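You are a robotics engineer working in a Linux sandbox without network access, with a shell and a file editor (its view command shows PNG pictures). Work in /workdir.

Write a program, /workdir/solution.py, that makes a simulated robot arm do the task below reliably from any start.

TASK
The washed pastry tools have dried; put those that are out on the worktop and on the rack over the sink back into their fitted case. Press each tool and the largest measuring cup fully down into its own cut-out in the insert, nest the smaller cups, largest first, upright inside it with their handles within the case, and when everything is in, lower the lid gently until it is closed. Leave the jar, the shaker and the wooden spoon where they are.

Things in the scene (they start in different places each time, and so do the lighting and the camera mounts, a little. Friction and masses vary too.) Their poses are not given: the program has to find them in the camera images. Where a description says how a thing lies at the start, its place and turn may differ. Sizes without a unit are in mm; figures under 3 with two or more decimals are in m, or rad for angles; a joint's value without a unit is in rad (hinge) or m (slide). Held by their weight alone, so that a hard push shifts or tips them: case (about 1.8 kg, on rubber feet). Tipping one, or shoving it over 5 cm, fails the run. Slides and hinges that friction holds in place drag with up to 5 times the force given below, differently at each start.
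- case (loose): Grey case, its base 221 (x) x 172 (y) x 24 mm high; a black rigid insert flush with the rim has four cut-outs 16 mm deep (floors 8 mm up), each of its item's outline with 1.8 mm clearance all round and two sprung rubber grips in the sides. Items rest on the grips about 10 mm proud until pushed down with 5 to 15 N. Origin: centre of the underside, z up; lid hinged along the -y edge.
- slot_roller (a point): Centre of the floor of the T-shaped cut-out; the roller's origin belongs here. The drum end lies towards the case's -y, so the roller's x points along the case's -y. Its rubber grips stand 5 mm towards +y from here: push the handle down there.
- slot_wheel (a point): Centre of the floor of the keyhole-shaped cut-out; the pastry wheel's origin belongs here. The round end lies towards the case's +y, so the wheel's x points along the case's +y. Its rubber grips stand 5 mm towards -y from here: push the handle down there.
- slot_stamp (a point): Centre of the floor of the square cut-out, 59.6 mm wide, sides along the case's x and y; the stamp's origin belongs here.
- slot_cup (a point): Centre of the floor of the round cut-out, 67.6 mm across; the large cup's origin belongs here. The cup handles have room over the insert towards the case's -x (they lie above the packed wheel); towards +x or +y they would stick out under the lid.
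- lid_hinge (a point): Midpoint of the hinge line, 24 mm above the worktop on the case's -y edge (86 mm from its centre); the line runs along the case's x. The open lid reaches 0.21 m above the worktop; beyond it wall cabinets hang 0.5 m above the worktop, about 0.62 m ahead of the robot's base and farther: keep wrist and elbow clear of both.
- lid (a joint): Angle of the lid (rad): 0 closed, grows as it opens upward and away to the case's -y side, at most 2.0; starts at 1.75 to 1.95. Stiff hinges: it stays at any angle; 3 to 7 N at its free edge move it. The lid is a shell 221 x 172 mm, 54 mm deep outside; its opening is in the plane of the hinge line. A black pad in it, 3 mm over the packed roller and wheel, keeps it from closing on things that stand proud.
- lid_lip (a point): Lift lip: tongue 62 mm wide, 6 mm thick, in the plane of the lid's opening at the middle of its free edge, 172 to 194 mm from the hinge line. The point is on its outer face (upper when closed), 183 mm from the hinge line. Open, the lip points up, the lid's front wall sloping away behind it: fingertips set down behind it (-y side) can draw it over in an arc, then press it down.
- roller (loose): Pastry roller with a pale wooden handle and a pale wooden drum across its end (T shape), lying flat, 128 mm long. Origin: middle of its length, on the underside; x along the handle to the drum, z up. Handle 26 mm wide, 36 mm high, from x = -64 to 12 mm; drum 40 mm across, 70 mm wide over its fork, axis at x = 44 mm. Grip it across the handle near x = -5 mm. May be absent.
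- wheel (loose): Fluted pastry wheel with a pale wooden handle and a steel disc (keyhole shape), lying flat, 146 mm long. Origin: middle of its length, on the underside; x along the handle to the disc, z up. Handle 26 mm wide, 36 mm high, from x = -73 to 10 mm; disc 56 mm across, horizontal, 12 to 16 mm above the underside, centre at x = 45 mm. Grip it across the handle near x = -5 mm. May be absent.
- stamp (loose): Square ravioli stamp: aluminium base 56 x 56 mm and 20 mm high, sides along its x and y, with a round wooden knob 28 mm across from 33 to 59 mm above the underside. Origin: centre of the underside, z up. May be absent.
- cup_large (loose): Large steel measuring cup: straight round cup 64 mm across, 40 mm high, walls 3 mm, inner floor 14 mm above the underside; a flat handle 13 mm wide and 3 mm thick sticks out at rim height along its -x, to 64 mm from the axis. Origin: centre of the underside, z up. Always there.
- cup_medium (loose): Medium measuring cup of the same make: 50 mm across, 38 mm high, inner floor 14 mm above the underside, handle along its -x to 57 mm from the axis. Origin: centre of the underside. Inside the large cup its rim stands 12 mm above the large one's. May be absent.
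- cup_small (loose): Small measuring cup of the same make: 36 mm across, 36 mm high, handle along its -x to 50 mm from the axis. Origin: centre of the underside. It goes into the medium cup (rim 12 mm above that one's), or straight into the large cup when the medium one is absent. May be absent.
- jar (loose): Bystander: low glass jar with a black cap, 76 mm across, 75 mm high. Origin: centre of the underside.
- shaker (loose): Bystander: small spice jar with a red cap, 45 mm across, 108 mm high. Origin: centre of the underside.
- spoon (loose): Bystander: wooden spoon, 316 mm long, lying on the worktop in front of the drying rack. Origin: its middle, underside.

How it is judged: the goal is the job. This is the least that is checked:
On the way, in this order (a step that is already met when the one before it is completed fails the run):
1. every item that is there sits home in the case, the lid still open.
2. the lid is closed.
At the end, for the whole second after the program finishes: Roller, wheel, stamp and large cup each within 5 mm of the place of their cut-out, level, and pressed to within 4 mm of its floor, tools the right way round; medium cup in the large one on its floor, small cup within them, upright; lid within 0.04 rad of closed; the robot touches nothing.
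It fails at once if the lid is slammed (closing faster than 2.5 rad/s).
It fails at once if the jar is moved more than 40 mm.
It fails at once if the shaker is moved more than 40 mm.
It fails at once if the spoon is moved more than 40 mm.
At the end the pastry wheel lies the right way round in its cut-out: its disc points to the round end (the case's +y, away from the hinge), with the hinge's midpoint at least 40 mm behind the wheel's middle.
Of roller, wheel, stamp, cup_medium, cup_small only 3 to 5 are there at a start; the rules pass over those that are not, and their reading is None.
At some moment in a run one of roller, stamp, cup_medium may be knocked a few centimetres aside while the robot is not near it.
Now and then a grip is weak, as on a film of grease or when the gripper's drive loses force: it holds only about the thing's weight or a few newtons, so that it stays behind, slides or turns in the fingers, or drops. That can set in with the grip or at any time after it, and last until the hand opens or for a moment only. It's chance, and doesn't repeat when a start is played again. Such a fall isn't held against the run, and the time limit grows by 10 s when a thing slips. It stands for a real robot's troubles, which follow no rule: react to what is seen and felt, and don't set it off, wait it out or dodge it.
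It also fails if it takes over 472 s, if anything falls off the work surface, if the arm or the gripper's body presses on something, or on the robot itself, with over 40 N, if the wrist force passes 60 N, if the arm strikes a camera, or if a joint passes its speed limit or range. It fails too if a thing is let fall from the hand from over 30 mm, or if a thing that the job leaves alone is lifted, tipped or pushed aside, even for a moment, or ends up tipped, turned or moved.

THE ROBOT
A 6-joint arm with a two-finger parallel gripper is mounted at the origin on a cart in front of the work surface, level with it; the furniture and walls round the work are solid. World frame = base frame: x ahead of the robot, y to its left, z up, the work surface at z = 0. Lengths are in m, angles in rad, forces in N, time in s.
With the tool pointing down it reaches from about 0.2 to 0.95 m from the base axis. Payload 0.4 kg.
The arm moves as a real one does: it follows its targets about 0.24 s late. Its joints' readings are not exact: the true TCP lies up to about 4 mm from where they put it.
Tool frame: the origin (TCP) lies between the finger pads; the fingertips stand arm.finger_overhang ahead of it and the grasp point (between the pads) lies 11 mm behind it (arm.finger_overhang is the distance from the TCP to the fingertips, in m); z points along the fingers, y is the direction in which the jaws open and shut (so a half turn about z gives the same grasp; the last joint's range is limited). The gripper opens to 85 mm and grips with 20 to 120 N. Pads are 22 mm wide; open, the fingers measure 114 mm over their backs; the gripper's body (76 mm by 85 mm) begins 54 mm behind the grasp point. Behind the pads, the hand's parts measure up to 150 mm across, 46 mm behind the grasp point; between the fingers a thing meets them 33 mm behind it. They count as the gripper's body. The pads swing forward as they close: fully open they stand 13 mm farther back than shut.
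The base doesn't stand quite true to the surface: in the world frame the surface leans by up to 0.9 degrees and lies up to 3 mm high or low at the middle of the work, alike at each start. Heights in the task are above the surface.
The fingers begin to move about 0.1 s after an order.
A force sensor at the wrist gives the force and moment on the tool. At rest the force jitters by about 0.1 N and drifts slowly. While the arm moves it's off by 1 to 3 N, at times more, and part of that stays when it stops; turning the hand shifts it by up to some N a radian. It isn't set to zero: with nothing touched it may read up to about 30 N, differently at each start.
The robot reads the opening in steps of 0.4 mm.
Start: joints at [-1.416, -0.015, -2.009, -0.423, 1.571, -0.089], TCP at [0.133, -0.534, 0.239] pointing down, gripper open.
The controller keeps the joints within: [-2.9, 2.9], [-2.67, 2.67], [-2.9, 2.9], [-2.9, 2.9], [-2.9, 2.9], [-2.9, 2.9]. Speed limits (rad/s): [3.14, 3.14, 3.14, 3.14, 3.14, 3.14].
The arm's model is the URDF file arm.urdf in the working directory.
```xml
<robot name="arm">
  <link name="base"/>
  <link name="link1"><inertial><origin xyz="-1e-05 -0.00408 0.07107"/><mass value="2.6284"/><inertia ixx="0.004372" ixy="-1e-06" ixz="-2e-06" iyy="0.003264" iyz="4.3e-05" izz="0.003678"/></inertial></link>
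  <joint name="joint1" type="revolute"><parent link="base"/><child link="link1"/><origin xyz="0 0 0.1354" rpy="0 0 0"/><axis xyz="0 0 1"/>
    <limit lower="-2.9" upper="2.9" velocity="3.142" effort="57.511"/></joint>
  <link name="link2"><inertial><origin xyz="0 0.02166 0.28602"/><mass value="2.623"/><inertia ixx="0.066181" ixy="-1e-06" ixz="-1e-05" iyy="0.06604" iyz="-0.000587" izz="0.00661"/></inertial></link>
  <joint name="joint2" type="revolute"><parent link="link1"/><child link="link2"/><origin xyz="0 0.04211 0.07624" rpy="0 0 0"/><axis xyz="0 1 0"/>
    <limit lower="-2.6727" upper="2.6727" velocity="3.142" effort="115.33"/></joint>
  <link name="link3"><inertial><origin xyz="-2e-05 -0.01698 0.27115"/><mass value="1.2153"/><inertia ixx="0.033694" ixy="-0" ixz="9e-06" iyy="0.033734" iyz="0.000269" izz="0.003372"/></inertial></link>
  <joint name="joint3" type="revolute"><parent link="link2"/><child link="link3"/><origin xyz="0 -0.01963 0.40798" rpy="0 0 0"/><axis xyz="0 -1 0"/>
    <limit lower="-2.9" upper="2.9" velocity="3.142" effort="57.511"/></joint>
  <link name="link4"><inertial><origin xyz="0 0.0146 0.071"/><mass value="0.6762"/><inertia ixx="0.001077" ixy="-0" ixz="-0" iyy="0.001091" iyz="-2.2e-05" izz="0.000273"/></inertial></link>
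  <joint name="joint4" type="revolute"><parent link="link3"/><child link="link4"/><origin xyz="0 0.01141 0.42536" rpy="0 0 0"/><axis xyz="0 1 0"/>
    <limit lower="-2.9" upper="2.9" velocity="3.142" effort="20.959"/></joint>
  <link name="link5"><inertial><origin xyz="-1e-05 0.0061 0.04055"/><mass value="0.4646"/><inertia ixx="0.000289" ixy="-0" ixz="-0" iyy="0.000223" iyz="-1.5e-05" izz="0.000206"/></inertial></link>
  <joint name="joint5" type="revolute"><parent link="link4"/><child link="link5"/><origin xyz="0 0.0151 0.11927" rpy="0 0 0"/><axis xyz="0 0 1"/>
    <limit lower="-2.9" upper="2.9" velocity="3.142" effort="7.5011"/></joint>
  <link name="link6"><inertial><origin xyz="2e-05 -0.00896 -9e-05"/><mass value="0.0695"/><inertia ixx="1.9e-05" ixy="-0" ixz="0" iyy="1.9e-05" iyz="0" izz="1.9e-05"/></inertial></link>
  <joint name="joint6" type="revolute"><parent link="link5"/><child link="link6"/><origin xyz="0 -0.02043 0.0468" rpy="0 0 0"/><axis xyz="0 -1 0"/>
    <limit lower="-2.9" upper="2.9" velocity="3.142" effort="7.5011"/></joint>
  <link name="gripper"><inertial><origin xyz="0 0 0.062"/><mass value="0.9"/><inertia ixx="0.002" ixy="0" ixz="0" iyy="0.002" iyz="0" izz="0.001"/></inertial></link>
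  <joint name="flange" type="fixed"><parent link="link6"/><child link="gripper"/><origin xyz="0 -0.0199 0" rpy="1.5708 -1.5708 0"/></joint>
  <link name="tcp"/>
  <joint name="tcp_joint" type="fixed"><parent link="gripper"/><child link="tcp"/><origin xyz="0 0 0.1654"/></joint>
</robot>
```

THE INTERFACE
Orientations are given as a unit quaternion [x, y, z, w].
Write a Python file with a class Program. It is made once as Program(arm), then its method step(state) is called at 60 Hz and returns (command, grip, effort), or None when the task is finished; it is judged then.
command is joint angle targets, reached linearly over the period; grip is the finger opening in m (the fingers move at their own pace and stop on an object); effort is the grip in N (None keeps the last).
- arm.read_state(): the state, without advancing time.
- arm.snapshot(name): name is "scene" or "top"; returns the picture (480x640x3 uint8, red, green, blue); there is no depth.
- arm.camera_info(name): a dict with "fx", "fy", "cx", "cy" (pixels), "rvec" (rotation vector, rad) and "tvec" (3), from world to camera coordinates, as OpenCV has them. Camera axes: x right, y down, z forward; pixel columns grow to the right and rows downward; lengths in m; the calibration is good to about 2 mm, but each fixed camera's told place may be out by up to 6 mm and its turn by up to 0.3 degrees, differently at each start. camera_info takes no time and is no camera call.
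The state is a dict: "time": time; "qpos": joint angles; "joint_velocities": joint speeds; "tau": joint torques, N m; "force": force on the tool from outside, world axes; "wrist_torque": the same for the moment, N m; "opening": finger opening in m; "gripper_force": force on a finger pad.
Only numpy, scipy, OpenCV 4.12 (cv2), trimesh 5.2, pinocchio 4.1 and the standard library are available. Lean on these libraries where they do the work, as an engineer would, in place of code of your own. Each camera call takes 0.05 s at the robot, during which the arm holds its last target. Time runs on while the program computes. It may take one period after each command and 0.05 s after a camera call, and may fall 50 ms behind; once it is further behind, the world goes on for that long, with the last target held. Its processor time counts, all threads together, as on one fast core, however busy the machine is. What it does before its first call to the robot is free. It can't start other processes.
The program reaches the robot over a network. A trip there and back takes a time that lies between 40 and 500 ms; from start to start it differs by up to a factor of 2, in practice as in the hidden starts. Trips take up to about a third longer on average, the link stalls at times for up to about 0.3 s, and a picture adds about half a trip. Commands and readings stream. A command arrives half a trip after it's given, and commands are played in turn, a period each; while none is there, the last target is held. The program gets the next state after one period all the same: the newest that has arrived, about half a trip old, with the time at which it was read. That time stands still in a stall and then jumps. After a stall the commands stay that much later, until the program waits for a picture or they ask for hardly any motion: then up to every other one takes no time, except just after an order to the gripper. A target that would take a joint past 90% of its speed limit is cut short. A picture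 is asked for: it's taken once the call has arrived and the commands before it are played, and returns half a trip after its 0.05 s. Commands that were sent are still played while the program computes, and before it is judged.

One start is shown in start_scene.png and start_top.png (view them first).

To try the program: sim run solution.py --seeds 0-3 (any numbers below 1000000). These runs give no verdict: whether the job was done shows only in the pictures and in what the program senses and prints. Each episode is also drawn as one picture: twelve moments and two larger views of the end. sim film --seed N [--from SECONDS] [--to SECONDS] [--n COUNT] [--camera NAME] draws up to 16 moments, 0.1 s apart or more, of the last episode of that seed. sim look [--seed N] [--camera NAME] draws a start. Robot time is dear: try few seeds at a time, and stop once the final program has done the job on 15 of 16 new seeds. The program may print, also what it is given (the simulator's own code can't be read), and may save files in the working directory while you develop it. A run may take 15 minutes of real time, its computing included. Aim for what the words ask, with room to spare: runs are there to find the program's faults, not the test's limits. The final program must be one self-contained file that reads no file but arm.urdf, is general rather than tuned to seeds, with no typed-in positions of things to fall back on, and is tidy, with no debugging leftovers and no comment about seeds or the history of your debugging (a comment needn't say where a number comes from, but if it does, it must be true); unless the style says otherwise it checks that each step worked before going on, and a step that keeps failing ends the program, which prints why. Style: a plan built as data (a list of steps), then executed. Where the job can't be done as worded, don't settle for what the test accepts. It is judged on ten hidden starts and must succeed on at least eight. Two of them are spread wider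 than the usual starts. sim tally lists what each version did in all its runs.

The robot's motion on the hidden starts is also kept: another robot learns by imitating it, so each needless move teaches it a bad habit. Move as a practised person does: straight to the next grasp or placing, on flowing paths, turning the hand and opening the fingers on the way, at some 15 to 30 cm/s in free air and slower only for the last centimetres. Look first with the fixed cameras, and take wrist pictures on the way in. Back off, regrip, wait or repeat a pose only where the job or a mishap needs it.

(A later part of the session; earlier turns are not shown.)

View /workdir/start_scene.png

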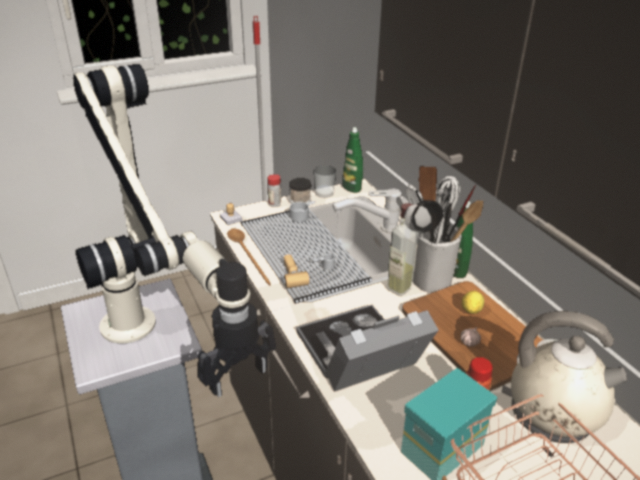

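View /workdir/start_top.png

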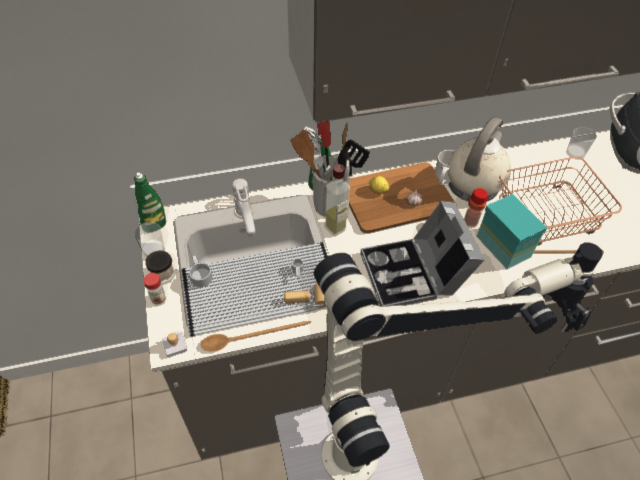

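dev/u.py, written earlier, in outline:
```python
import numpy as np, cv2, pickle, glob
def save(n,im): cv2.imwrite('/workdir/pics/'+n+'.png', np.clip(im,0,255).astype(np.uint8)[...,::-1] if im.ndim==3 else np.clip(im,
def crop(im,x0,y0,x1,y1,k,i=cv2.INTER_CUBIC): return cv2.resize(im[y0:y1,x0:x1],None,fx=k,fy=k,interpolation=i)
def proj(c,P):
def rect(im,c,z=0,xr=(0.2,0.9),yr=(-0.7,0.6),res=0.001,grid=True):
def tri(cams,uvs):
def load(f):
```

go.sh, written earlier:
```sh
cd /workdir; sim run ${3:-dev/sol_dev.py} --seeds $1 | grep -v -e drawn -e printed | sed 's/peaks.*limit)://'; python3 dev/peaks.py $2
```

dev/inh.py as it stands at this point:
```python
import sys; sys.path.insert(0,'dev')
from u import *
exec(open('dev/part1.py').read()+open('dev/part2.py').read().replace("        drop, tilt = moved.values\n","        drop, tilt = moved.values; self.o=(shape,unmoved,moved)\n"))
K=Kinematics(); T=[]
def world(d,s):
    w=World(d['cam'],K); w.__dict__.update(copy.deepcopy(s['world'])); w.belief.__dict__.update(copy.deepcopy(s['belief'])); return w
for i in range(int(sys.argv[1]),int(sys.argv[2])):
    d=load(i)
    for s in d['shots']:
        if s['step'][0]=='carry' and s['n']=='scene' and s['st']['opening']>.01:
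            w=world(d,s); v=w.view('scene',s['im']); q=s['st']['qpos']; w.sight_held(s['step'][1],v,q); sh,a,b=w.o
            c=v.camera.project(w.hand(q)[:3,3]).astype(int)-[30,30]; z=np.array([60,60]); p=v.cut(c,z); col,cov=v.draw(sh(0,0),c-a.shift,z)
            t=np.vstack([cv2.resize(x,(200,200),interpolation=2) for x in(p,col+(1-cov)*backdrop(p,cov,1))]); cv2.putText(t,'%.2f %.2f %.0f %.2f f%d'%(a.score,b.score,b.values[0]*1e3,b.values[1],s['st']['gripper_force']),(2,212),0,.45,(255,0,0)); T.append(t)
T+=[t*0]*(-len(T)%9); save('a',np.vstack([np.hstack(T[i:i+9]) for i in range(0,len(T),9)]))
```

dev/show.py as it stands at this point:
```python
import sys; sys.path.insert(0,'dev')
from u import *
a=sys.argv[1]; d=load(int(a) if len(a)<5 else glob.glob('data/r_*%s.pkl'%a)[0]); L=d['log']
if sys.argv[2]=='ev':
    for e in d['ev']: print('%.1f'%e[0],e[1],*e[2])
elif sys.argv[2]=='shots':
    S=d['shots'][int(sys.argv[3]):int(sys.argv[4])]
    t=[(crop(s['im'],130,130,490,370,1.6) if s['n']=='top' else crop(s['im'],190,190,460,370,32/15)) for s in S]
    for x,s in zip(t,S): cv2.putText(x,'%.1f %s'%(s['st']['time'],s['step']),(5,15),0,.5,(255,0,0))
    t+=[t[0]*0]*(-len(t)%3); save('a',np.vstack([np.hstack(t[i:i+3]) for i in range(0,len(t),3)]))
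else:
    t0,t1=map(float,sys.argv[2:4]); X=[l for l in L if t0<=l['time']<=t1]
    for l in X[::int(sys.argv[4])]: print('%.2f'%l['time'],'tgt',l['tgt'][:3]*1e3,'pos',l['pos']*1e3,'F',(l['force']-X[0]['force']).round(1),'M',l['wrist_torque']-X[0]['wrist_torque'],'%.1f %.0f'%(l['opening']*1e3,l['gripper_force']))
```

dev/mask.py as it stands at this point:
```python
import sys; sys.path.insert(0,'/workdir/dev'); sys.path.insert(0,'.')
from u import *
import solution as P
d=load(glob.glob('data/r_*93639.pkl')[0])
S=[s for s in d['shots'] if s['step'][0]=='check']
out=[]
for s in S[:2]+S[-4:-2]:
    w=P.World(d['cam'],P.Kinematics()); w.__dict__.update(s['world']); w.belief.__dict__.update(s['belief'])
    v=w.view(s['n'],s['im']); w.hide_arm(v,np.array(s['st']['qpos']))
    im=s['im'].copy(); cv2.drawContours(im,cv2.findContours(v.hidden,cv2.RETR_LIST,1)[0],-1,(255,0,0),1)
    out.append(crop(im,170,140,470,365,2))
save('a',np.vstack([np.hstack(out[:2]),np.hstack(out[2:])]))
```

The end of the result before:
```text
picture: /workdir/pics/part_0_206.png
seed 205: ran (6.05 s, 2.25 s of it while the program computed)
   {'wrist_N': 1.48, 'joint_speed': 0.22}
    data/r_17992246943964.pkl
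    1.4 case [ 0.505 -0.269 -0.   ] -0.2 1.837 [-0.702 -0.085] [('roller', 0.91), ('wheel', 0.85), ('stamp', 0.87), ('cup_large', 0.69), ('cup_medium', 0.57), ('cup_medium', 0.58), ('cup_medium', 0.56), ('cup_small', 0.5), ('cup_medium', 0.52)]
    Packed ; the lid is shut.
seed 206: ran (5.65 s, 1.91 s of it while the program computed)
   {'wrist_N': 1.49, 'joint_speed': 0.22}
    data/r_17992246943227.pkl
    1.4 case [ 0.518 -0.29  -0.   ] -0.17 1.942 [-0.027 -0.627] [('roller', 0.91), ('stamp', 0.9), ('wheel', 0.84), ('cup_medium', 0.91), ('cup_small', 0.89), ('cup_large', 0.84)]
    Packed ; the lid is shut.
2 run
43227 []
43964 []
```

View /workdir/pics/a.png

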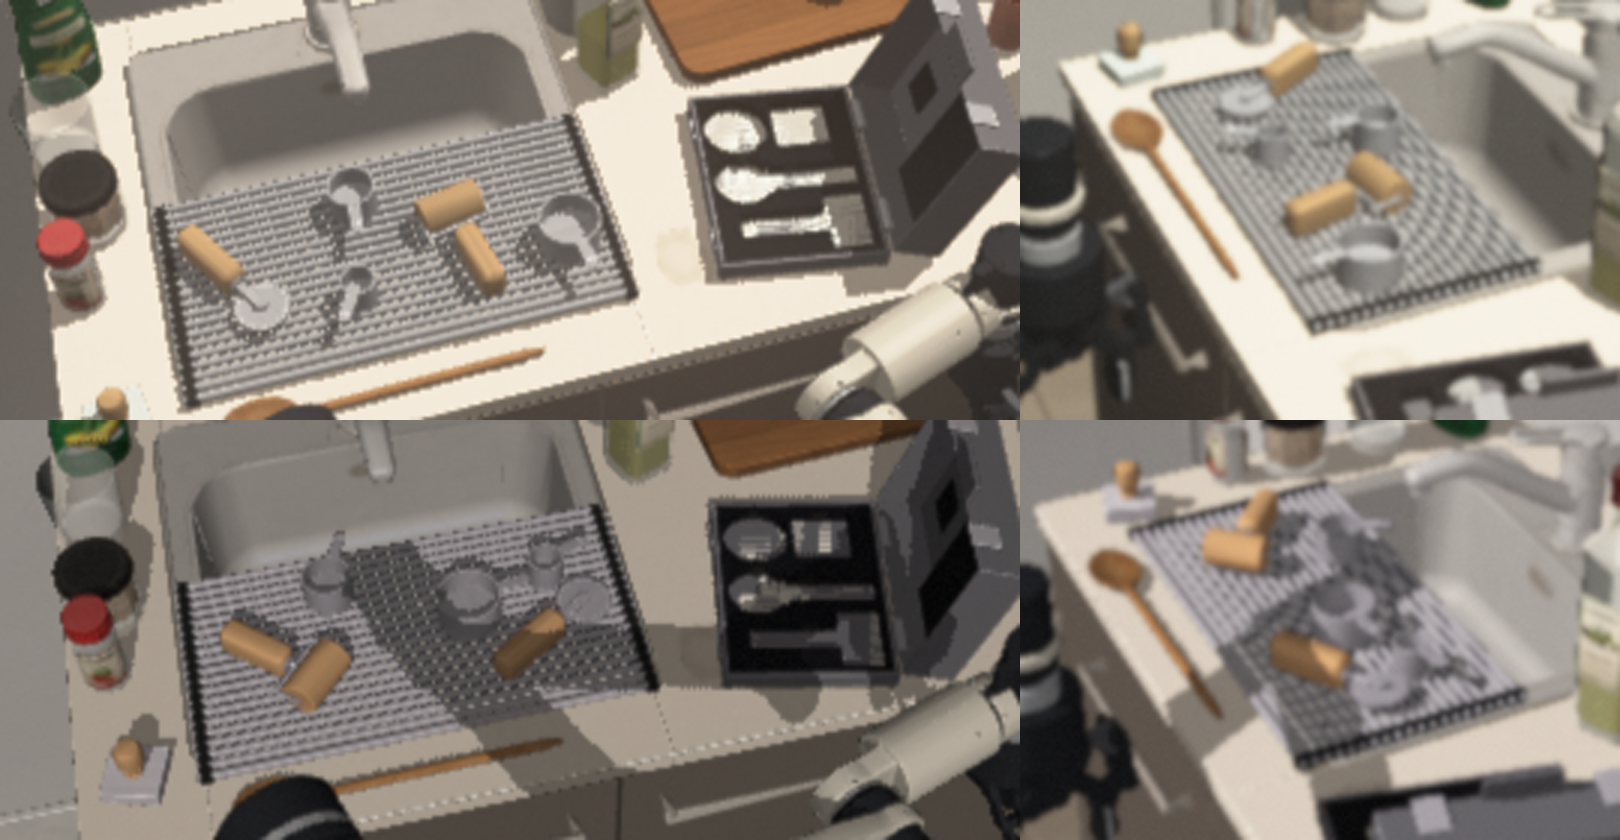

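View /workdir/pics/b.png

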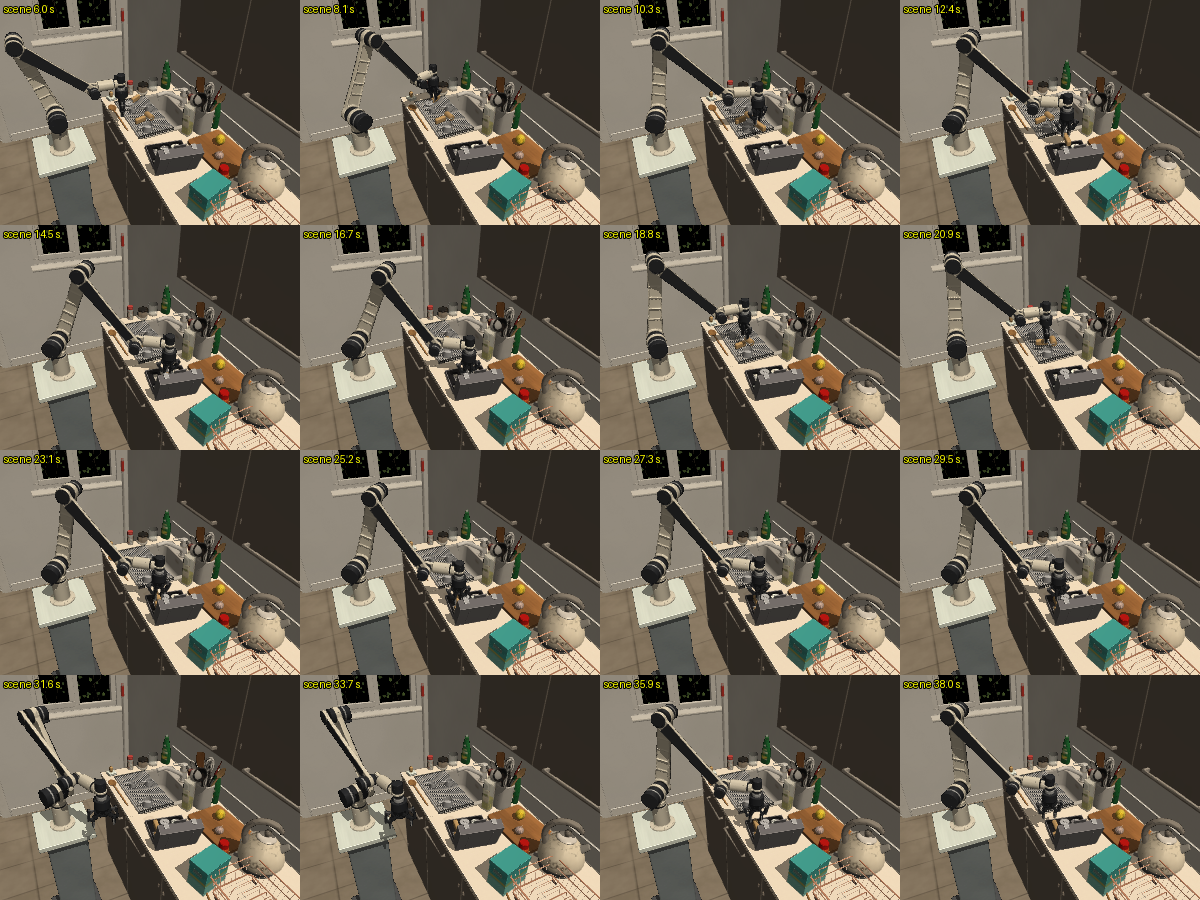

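```bash
cd /workdir && sim film --seed 206 --from 59.4 --to 60.9 --n 16 --camera scene; cp $(ls -t pics/part*.png | head -1) pics/b.png; python3 dev/show.py 43227 ev | grep measured; cat > dev/rip.py <<'E'
import sys; sys.path.insert(0,'dev')
from u import *
exec(open('dev/part1.py').read()+open('dev/part2.py').read())
o=[]
for k in ('43964','43227','55070','55838'):
    d=load(glob.glob('data/r_*%s.pkl'%k)[0]); S=d['shots']
    w=World(d['cam'],Kinematics()); V=[w.view(s['n'],s['im']) for s in S[:2]]
    w.find_case(*V); w.find_rack(*V); top=V[0]
    axes=[np.arange(a,b,.002) for a,b in zip(*w.rack)]
    grid=np.stack(np.meshgrid(*axes,[RACK_HEIGHT],indexing='ij'),-1)[:,:,0]
    b=top.brightness(grid); F=np.abs(np.fft.fft2(b-b.mean(),(512,512))); f=np.fft.fftfreq(512,.002); F[f<50]=0
    i,j=np.unravel_index(F.argmax(),F.shape); print(1/f[i],f[j])
    c=top.camera; px=np.dstack(np.meshgrid(np.arange(640),np.arange(480)))
    ray=np.dstack([(px-c.middle)/c.focal,np.ones((480,640))])@c.rotation
    P=c.position+ray*(RACK_HEIGHT-c.position[2])/ray[...,2:]
    ph=2*np.pi*(P[...,0]*f[i]+P[...,1]*f[j])
    L=np.log(top.luma+10); band=L-cv2.GaussianBlur(L,(0,0),1.2)
    z=np.dstack([band*np.cos(ph),band*np.sin(ph)])
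    zl,zw=cv2.GaussianBlur(z,(0,0),1.3),cv2.GaussianBlur(z,(0,0),12)
    r=(zl*zw).sum(2)/(np.linalg.norm(zw,axis=2)+1e-9)
    uv=c.project(grid).astype(int); m=np.median(r[uv[...,1],uv[...,0]]); print(m)
    o.append(np.hstack([crop(S[0]['im'],125,225,365,355,2.5),crop(np.dstack([r/m*170+30]*3).astype(np.float32),125,225,365,355,2.5)]))
save('a',np.vstack(o))
E
python3 dev/rip.py
```

View /workdir/pics/a.png

View /workdir/pics/b.png

```text
picture: /workdir/pics/part_1_206.png
1.4 94 measured roller [522.76  45.35  15.  ] [(0.92, 0.202), (0.89, 0.198)]
1.4 94 measured stamp [426.5  405.41   0.04] [(0.92, 0.153), (0.86, 0.157)]
1.4 94 measured wheel [541.86 278.33  14.98] [(0.85, 3.669), (0.84, 3.682)]
1.4 94 measured cup_medium [605.31 144.85  14.88] [(0.93, -0.07), (0.88, -0.039)]
1.4 94 measured cup_small [495.29 161.08  14.83] [(0.92, 5.798), (0.84, 5.804)]
1.4 94 measured cup_large [503.75 -54.71  15.26] [(0.84, 0.102), (0.85, 0.182)]
0.012047058823529412 0.0
0.026936168331998946
0.011906976744186046 0.0
0.04458659182685208
0.011906976744186046 0.0
0.042689748370630165
0.012047058823529412 0.0
0.08925225080254319
```

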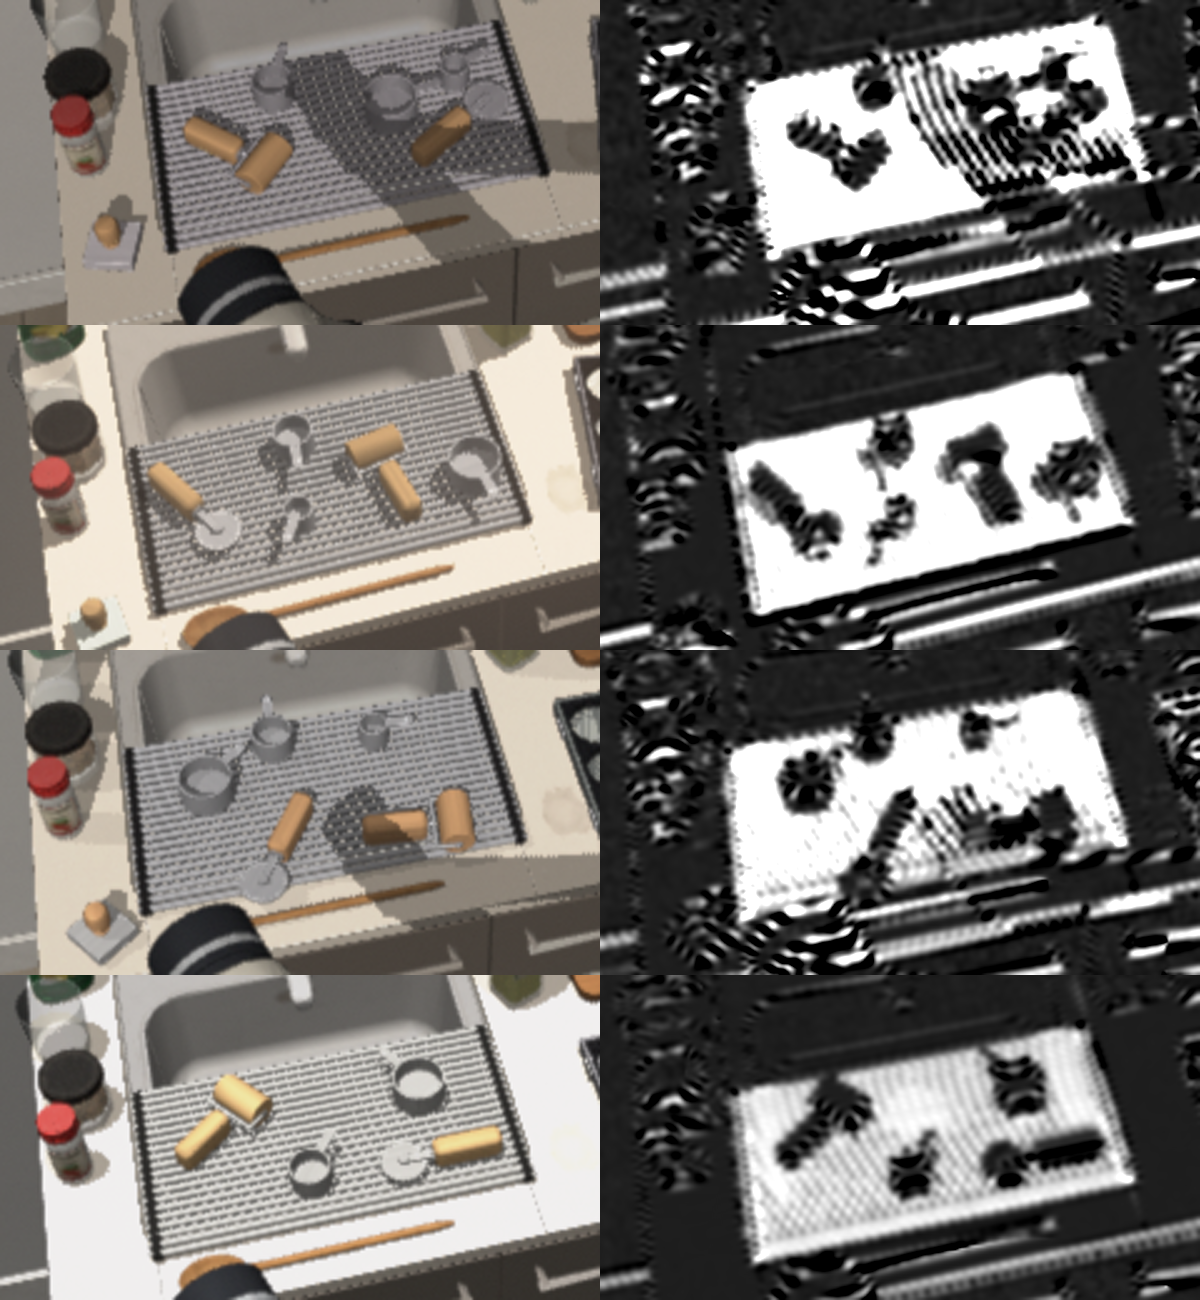

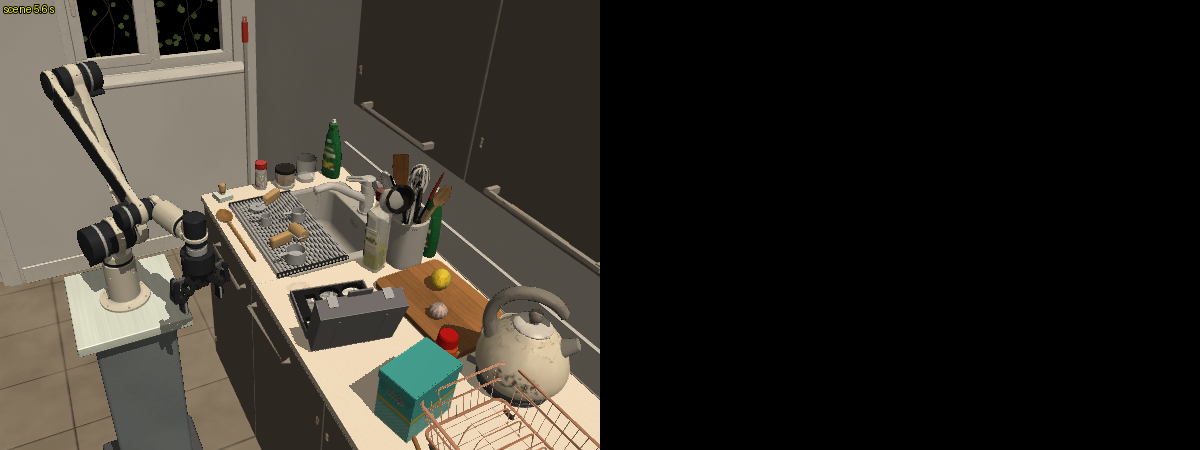

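```bash
cd /workdir && sim tally | tail -4; ls pics/film*206*; python3 -c "
import cv2,numpy as np,glob
im=cv2.imread(sorted(glob.glob('pics/film*206*'))[0])
t=[cv2.resize(im[r*225+70:r*225+190,c*300+70:c*300+210],None,fx=3,fy=3,interpolation=2) for r in range(3) for c in range(4)]
cv2.imwrite('pics/b.png',np.vstack([np.hstack(t[i:i+3]) for i in (2,5,8)]))"
```

View /workdir/pics/b.png

```text
version 13, dev/sol_dev.py: 3 runs, on seeds 100-102; peak wrist force 40 N, highest fall 17 mm, largest shift of a thing to be left alone 0 mm
version 14, dev/sol_dev.py: 4 runs, on seeds 103-106; peak wrist force 40 N, highest fall 0 mm, largest shift of a thing to be left alone 0 mm
version 15, solution.py as it stands: 8 runs, on seeds 200-207; peak wrist force 50 N, highest fall 880 mm, largest shift of a thing to be left alone 0 mm
version 16, dev/sol_look.py: 2 runs, on seeds 205-206; peak wrist force 2 N, highest fall 0 mm, largest shift of a thing to be left alone 0 mm
pics/film_66_206.png
pics/film_68_206.png
```

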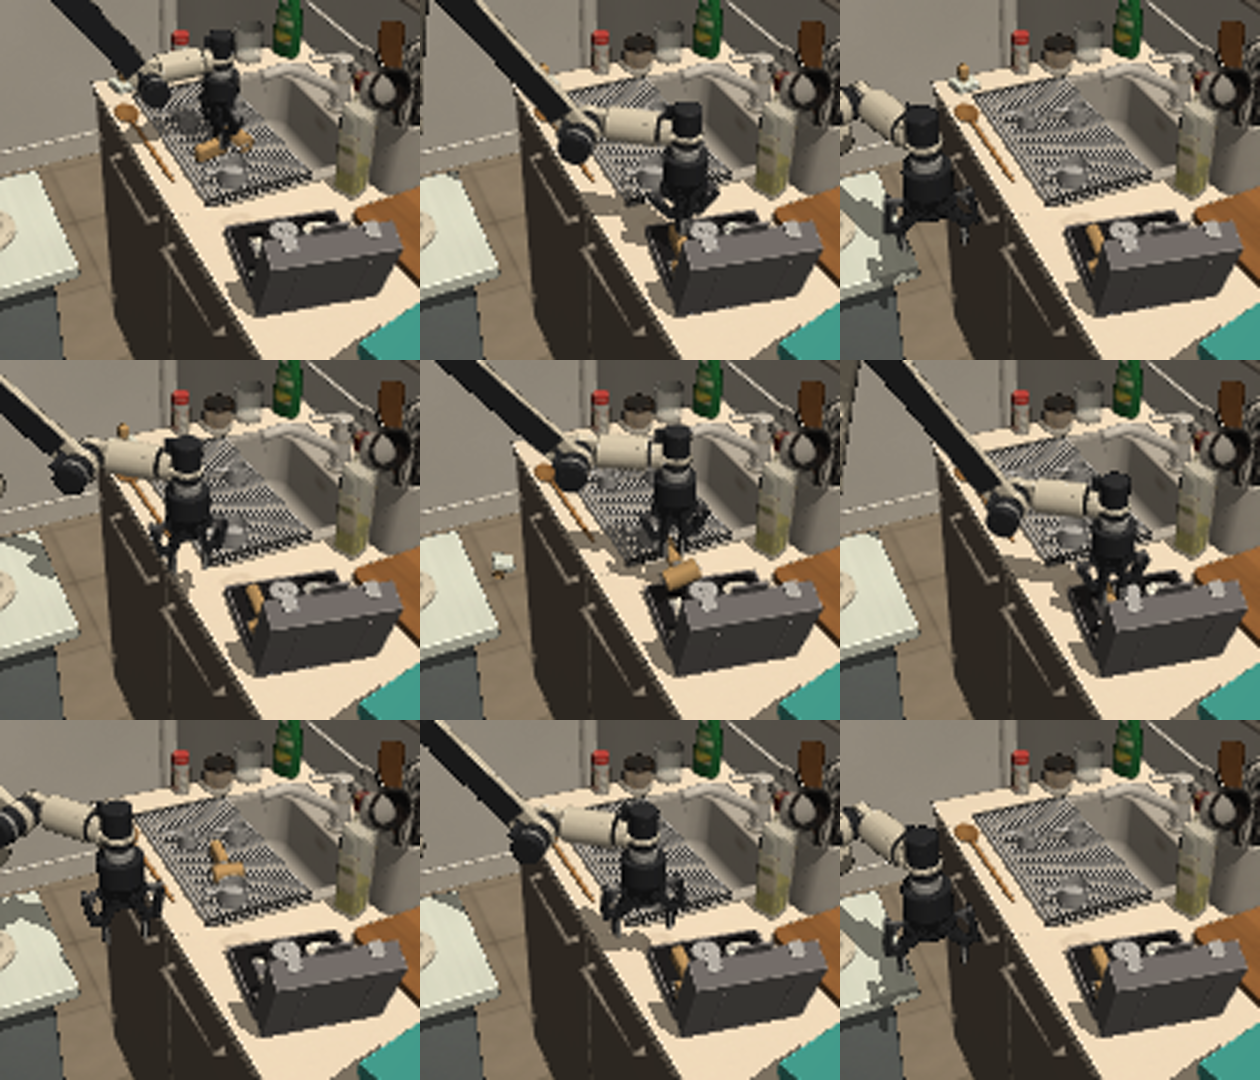

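```bash
cd /workdir && cat dev/sol_dev.py - > dev/sol_look.py <<'E'

_ck=Job.check
def _stop(s,n):
    if n=='cup_large' or s.failures['roller']>1: s.plan=[]
    else: return _ck(s,n)
Job.check=_stop
E
sh dev/go.sh 205-206 2 dev/sol_look.py
```

```text
seed 205: ran (48.92 s, 2.37 s of it while the program computed)
   {'wrist_N': 28.76, 'joint_speed': 0.54}
    data/r_17992247692231.pkl
    1.4 case [ 0.505 -0.269 -0.   ] -0.2 1.837 [-0.702 -0.085] [('roller', 0.91), ('wheel', 0.85), ('stamp', 0.87), ('cup_large', 0.69), ('cup_medium', 0.57), ('cup_medium', 0.58), ('cup_medium', 0.56), ('cup_small', 0.5), ('cup_medium', 0.52)]
    15.8 pressed wheel -1.737 [-3.719  3.306 19.236] 10.363
    16.1 KNOCK {'roller'} [('roller', 0.91, array([0.57 , 0.215, 0.015]))]
    27.9 pressed roller -0.638 [-3.844  2.117 19.181] 9.748
    40.9 pressed stamp -2.48 [-2.547  1.781 19.249] 13.017
    40.9 MISHAP
    seat stamp: it was not felt to stop on the floor
    46.7 pushed stamp 0.129 23.991
    Packed wheel, roller, stamp; the lid is shut.
seed 206: ran (35.07 s, 3.0 s of it while the program computed)
   {'wrist_N': 27.64, 'joint_speed': 0.52}
    data/r_17992247693504.pkl
    1.4 case [ 0.518 -0.29  -0.   ] -0.17 1.942 [-0.027 -0.627] [('roller', 0.91), ('stamp', 0.9), ('wheel', 0.84), ('cup_medium', 0.91), ('cup_small', 0.89), ('cup_large', 0.84)]
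    16.4 pressed wheel -1.508 [-3.739  5.042 19.443] 10.022
    25.2 pressed roller 8.507 [-3.858  0.064 19.265] 2.871
    25.2 MISHAP
    seat roller: it was not felt to stop on the floor
    29.2 pushed roller 6.846 23.844
    29.8 MISHAP
    push_home roller: it does not sit home
    31.8 again [('stamp', 0.9, array([0.426, 0.406, 0.   ])), ('cup_medium', 0.91, array([0.604, 0.145, 0.015])), ('cup_small', 0.89, array([0.495, 0.162, 0.015])), ('cup_large', 0.84, array([ 0.504, -0.055,  0.015]))]
    31.8 again [('roller', 0.71, array([ 0.447, -0.282,  0.024]))]
    Packed wheel; the lid is shut.
2 run
92231 [('seat', 'wheel', 26), ('seat', 'oller', 26), ('seat', 'stamp', 18), ('push', 'stamp', 21)]
93504 [('seat', 'wheel', 26), ('seat', 'oller', 18), ('push', 'oller', 18)]
```

```bash
cd /workdir && python3 dev/show.py 93504 ev | cut -c1-130 | sed -n 12,36p; python3 dev/show.py 93504 23.2 30 9 | cut -c1-150; python3 dev/show.py 92231 38 41.3 9 | cut -c1-150;  python3 - <<'E'
import sys; sys.path.insert(0,'/workdir/dev')
from u import *
d=load(glob.glob('data/r_*93504.pkl')[0]); S=d['shots']; e=load(glob.glob('data/r_*93639.pkl')[0])
T=[s for s in e['shots'] if s['step']==('check','cup_medium')][2:]
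save('a',np.vstack([np.hstack([crop(a['im'],350,225,440,305,7),crop(b['im'],300,290,390,370,7)]) for a,b in (S[-2:],T)]))
E
```

View /workdir/pics/a.png

```text
1.4 94 case [ 0.52 -0.29 -0.  ] -0.17048657203974013 1.9416155204234853 [-0.03 -0.63] [('roller', 0.91), ('stamp', 0.9), ('wheel',
1.4 94 step make_plan None
1.4 94 step check wheel
1.4 94 step grasp wheel
1.4 94 grasp wheel [0.55 0.28 0.04 0.53 0.  ] -1.7412828988346367
7.8 300 wrist top 0.8495544195175171 [ 0.46 -0.06]
7.8 300 case 0.8063610196113586 [ 0.01 -0.02] -0.004138581547379172
8.3 307 gripped 24.339 71.72521591186523
8.3 307 held [ 0.3   0.   -8.45] [ 0.3   0.56 -8.45]
8.3 307 step carry wheel
11.0 468 wrist scene 0.8782329261302948 [ 0.06 -0.1 ]
11.0 468 wrist top 0.9193100333213806 [-0.   -0.07]
11.0 468 inhand 0.7641089558601379 0.7623359262943268 -0.025841271730362575
11.0 468 step seat wheel
16.4 733 pressed wheel -1.5077411229326363 [-3.74  5.04 19.44] 10.022374697888262
16.4 733 home [ 0.98  1.37 -1.5 ]
16.6 749 step check roller
16.6 749 still roller top 0.9202482402324677 0.9180141985416412 [-0.01  0.01]
16.6 749 still cup_medium top 0.9306926429271698 0.933105081319809 [-0.15  0.11]
16.6 749 still stamp top 0.9253106415271759 0.922973245382309 [0.02 0.  ]
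16.6 749 step grasp roller
16.6 749 grasp roller [0.52 0.04 0.04 0.2  0.  ] -1.7454214803820158
19.5 894 wrist top 0.7610161602497101 [-0.27 -0.39]
19.5 894 case 0.7918979525566101 [ 0.13 -0.09] 0.001872673528674762
20.0 901 gripped 24.339 71.87610268592834
23.21 tgt [ 456.34 -285.33   55.16] pos [ 456.66 -284.98   85.35] F [0. 0. 0.] M [0. 0. 0.] 24.3 71
23.36 tgt [ 456.34 -285.33   54.65] pos [ 457.76 -286.49   72.03] F [ 0.6 -0.4  0.1] M [ 0.05 -0.03  0.05] 24.3 71
23.51 tgt [ 456.34 -285.33   51.67] pos [ 456.84 -285.66   60.05] F [ 0.7 -0.1  0.5] M [ 0.04 -0.01  0.02] 24.3 71
23.66 tgt [ 456.34 -285.33   50.22] pos [ 456.68 -285.46   56.14] F [0.4 0.4 0.4] M [ 0.05 -0.    0.01] 24.3 71
23.81 tgt [ 456.34 -285.33   49.72] pos [ 456.76 -285.5    54.16] F [0.8 0.3 0.1] M [ 0.06 -0.01  0.02] 24.3 71
23.96 tgt [ 456.34 -285.33   49.11] pos [ 456.48 -285.27   51.47] F [0.6 0.2 0.5] M [ 0.04 -0.    0.01] 24.3 71
24.11 tgt [ 456.34 -285.33   49.06] pos [ 456.46 -285.24   50.28] F [0.8 0.4 0.6] M [ 0.07 -0.03  0.04] 24.3 71
24.26 tgt [ 456.34 -285.33   47.84] pos [ 456.42 -285.34   49.74] F [0.7 0.4 0.5] M [0.06 0.   0.04] 24.3 71
24.41 tgt [ 456.34 -285.33   47.23] pos [ 456.24 -285.22   49.39] F [0.7 0.6 1. ] M [ 0.06 -0.01  0.02] 24.3 71
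24.56 tgt [ 456.34 -285.33   45.91] pos [ 456.66 -284.24   48.  ] F [0.2 0.  5.7] M [0.29 0.04 0.04] 24.3 72
24.71 tgt [ 456.34 -285.33   45.09] pos [ 456.69 -284.49   47.27] F [-0.8  0.  11.1] M [0.66 0.17 0.12] 24.3 73
24.86 tgt [ 456.34 -285.33   44.41] pos [ 456.8  -284.72   46.62] F [-2.9  0.6 15.6] M [1.04 0.59 0.22] 24.3 73
25.01 tgt [ 456.34 -285.33   43.72] pos [ 457.01 -285.14   45.93] F [-0.3 -0.8 13.6] M [0.63 0.03 0.02] 24.3 73
25.16 tgt [ 456.34 -285.33   43.24] pos [ 457.18 -285.32   45.5 ] F [-2.5  0.2 17.5] M [1.01 0.48 0.15] 24.3 73
25.31 tgt [ 456.34 -285.33   44.92] pos [ 457.35 -285.56   45.19] F [-3.2  0.7 18.9] M [0.98 0.59 0.07] 24.3 74
25.46 tgt [ 456.34 -285.33   46.36] pos [ 457.12 -285.84   44.6 ] F [-3.9 -0.1 18.3] M [0.91 0.71 0.03] 24.3 74
25.61 tgt [ 456.35 -285.3    47.22] pos [ 457.16 -285.9    44.49] F [-4.3  0.5 19. ] M [1.09 0.83 0.01] 24.3 74
25.76 tgt [ 456.4  -284.97   55.24] pos [ 457.03 -285.61   45.42] F [-0.2  0.6  8.9] M [ 0.56 -0.   -0.  ] 24.7 50
25.91 tgt [ 456.49 -284.45   67.87] pos [ 455.45 -285.21   44.31] F [0.1 0.6 2. ] M [ 0.06 -0.01  0.02] 35.9 0
26.06 tgt [ 456.53 -284.25   72.81] pos [ 454.82 -285.04   47.55] F [0.4 0.3 1.7] M [ 0.07 -0.02  0.01] 35.9 0
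26.21 tgt [ 456.53 -284.24   72.99] pos [ 454.29 -284.32   57.62] F [0.3 0.6 2.2] M [0.09 0.   0.01] 35.9 0
26.36 tgt [ 456.53 -284.24   72.99] pos [ 455.85 -284.43   68.57] F [0.5 0.8 2.5] M [ 0.06 -0.02  0.01] 35.9 0
26.51 tgt [ 456.53 -284.24   72.99] pos [ 456.21 -284.16   71.95] F [0.7 0.1 2.1] M [ 0.04 -0.02  0.02] 35.9 0
26.66 tgt [ 456.53 -284.24   71.99] pos [ 456.28 -284.08   72.51] F [0.6 0.4 2.1] M [ 0.05 -0.03  0.03] 21.5 0
26.81 tgt [ 456.53 -284.24   67.49] pos [ 456.39 -284.14   72.73] F [0.4 0.2 2.4] M [ 0.06 -0.01  0.02] 0.4 0
26.96 tgt [ 456.53 -284.24   65.25] pos [ 456.46 -284.18   72.84] F [0.4 0.3 2.3] M [ 0.04 -0.    0.02] 0.0 0
27.11 tgt [ 456.53 -284.24   64.24] pos [ 457.08 -284.6    72.06] F [0.5 0.4 2.6] M [0.05 0.01 0.02] 0.0 0
27.26 tgt [ 456.53 -284.24   63.84] pos [ 457.71 -285.12   69.05] F [ 0.2 -0.1  2.6] M [ 0.04 -0.01  0.01] 0.0 0
27.41 tgt [ 456.53 -284.24   63.34] pos [ 457.67 -285.06   66.67] F [0.6 0.3 2.5] M [ 0.05 -0.02  0.03] 0.0 0
27.56 tgt [ 456.53 -284.24   61.87] pos [ 457.07 -284.6    64.88] F [0.5 0.5 2.2] M [ 0.06 -0.01  0.03] 0.0 0
27.71 tgt [ 456.53 -284.24   60.63] pos [ 456.79 -284.39   64.09] F [0.5 0.3 2.5] M [ 0.05 -0.01  0.03] 0.0 0
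27.86 tgt [ 456.53 -284.24   59.61] pos [ 456.68 -284.31   62.97] F [0.5 0.2 2.5] M [ 0.04 -0.01  0.03] 0.0 0
28.01 tgt [ 456.53 -284.24   58.55] pos [ 457.61 -283.53   61.99] F [0.1 1.  5. ] M [0.2  0.05 0.03] 0.0 1
28.16 tgt [ 456.53 -284.24   57.7 ] pos [ 458.52 -282.6    61.29] F [0.2 1.  6.2] M [0.23 0.12 0.02] 0.0 2
28.31 tgt [ 456.53 -284.24   59.3 ] pos [ 458.89 -282.9    60.83] F [-0.7  2.1 10.2] M [0.5  0.16 0.01] 0.0 4
28.46 tgt [ 456.53 -284.24   58.34] pos [ 459.17 -283.     60.36] F [-2.3  3.9 13.1] M [0.87 0.5  0.02] 0.0 5
28.61 tgt [ 456.53 -284.24   57.95] pos [ 459.14 -283.05   60.2 ] F [-2.3  3.7 14. ] M [0.86 0.56 0.01] 0.0 6
28.76 tgt [ 456.53 -284.24   57.7 ] pos [ 458.97 -282.98   60.01] F [-2.   3.2 16.3] M [0.74 0.52 0.03] 0.0 7
28.91 tgt [ 456.53 -284.24   57.1 ] pos [ 458.54 -283.08   59.35] F [-3.9  2.9 19. ] M [0.74 0.91 0.04] 0.0 8
29.06 tgt [ 456.53 -284.24   56.76] pos [ 458.3  -283.17   59.06] F [-5.3  3.8 22.3] M [0.89 1.09 0.04] 0.0 10
29.21 tgt [ 456.53 -284.24   56.55] pos [ 458.29 -283.25   58.89] F [-7.   5.  25.4] M [1.16 1.43 0.06] 0.0 11
29.36 tgt [ 456.53 -284.24   57.41] pos [ 458.29 -283.31   58.73] F [-8.7  6.2 28.1] M [1.38 1.73 0.09] 0.0 12
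29.51 tgt [ 456.53 -284.24   64.56] pos [ 456.8  -281.4    55.16] F [1.3 2.  7. ] M [ 0.31 -0.16  0.04] -0.0 3
29.66 tgt [ 456.53 -284.24   70.98] pos [ 456.54 -281.27   54.48] F [1.5 0.9 7.7] M [ 0.2  -0.22  0.03] -0.0 2
29.81 tgt [ 456.53 -284.24   71.54] pos [ 455.15 -280.99   55.56] F [0.3 0.2 2.1] M [ 0.04 -0.02  0.02] 0.0 0
29.96 tgt [ 456.42 -284.19   75.14] pos [ 454.97 -281.83   63.48] F [0.7 0.5 2.7] M [ 0.05 -0.01  0.03] 0.0 0
38.01 tgt [ 561.15 -312.23   64.4 ] pos [ 561.5  -312.66   69.59] F [0. 0. 0.] M [0. 0. 0.] 25.9 69
38.16 tgt [ 561.15 -312.23   64.  ] pos [ 561.16 -312.43   66.57] F [-0.3  0.1  0.1] M [ 0.01  0.03 -0.01] 25.9 69
38.31 tgt [ 561.15 -312.23   64.16] pos [ 561.13 -312.39   65.13] F [-0.2 -0.1 -0.5] M [-0.01  0.01  0.01] 25.9 69
38.46 tgt [ 561.15 -312.23   62.72] pos [ 561.11 -312.39   64.52] F [-0.2  0.   0.1] M [ 0.01  0.02 -0.01] 25.9 69
38.61 tgt [ 561.15 -312.23   62.09] pos [ 561.08 -312.36   64.25] F [-0.1  0.1  0.3] M [ 0.01  0.   -0.  ] 25.9 69
38.76 tgt [ 561.15 -312.23   60.17] pos [ 560.19 -311.76   62.06] F [0.3 0.  3.3] M [-0.01  0.03 -0.02] 25.9 69
38.91 tgt [ 561.15 -312.23   59.01] pos [ 560.78 -311.31   60.99] F [ 2.9 -3.4  0.9] M [-0.43 -0.67 -0.07] 25.9 69
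39.06 tgt [ 561.15 -312.23   57.49] pos [ 560.86 -311.15   59.51] F [ 4.2 -2.4  4.6] M [-0.43 -0.87 -0.13] 25.9 69
39.21 tgt [ 561.15 -312.23   56.49] pos [ 561.11 -311.15   58.62] F [ 3.4 -1.9  8.3] M [-0.44 -0.63 -0.08] 25.9 70
39.36 tgt [ 561.15 -312.23   55.54] pos [ 561.52 -311.3    57.68] F [ 3.1 -1.7 10.8] M [-0.3  -0.42 -0.06] 25.9 70
39.51 tgt [ 561.15 -312.23   54.66] pos [ 562.04 -311.37   56.82] F [ 5.2 -2.7  9.2] M [-0.59 -0.94 -0.04] 25.9 70
39.66 tgt [ 561.15 -312.23   53.98] pos [ 562.22 -311.45   56.19] F [ 2.7 -2.  12.4] M [-0.32 -0.52 -0.05] 25.9 70
39.81 tgt [ 561.15 -312.23   53.6 ] pos [ 562.35 -311.58   55.87] F [ 0.4 -0.2 14.9] M [-0.03 -0.07 -0.03] 25.9 71
39.96 tgt [ 561.15 -312.23   51.71] pos [ 561.4  -311.23   53.37] F [ 6.6 -3.8  4.7] M [-0.75 -1.35 -0.05] 25.9 69
40.11 tgt [ 561.15 -312.23   50.46] pos [ 561.33 -311.22   52.13] F [ 6.5 -3.6  6.2] M [-0.72 -1.28 -0.04] 25.9 69
40.26 tgt [ 561.15 -312.23   49.56] pos [ 561.32 -311.22   51.27] F [ 6.7 -3.5  5.4] M [-0.76 -1.39 -0.06] 25.9 69
40.41 tgt [ 561.15 -312.23   48.27] pos [ 561.42 -311.3    49.93] F [ 5.3 -2.5  6.4] M [-0.58 -1.04 -0.06] 25.9 70
40.56 tgt [ 561.15 -312.23   47.46] pos [ 561.53 -311.19   49.21] F [ 3.7 -1.8  8. ] M [-0.46 -0.69 -0.08] 25.9 70
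40.71 tgt [ 561.15 -312.23   47.17] pos [ 561.72 -311.28   49.07] F [-0.6  0.5 14.3] M [ 0.1   0.19 -0.1 ] 25.9 70
40.86 tgt [ 561.15 -312.23   46.99] pos [ 562.11 -311.41   49.02] F [-2.3  1.6 17.6] M [ 0.31  0.58 -0.09] 25.9 71
41.01 tgt [ 561.15 -312.23   48.29] pos [ 562.39 -311.49   49.  ] F [-2.9  1.9 20. ] M [ 0.41  0.79 -0.11] 25.9 71
41.16 tgt [ 561.15 -312.23   50.02] pos [ 562.53 -311.54   48.97] F [-3.5  2.2 21.5] M [ 0.5   0.91 -0.12] 25.9 71
```

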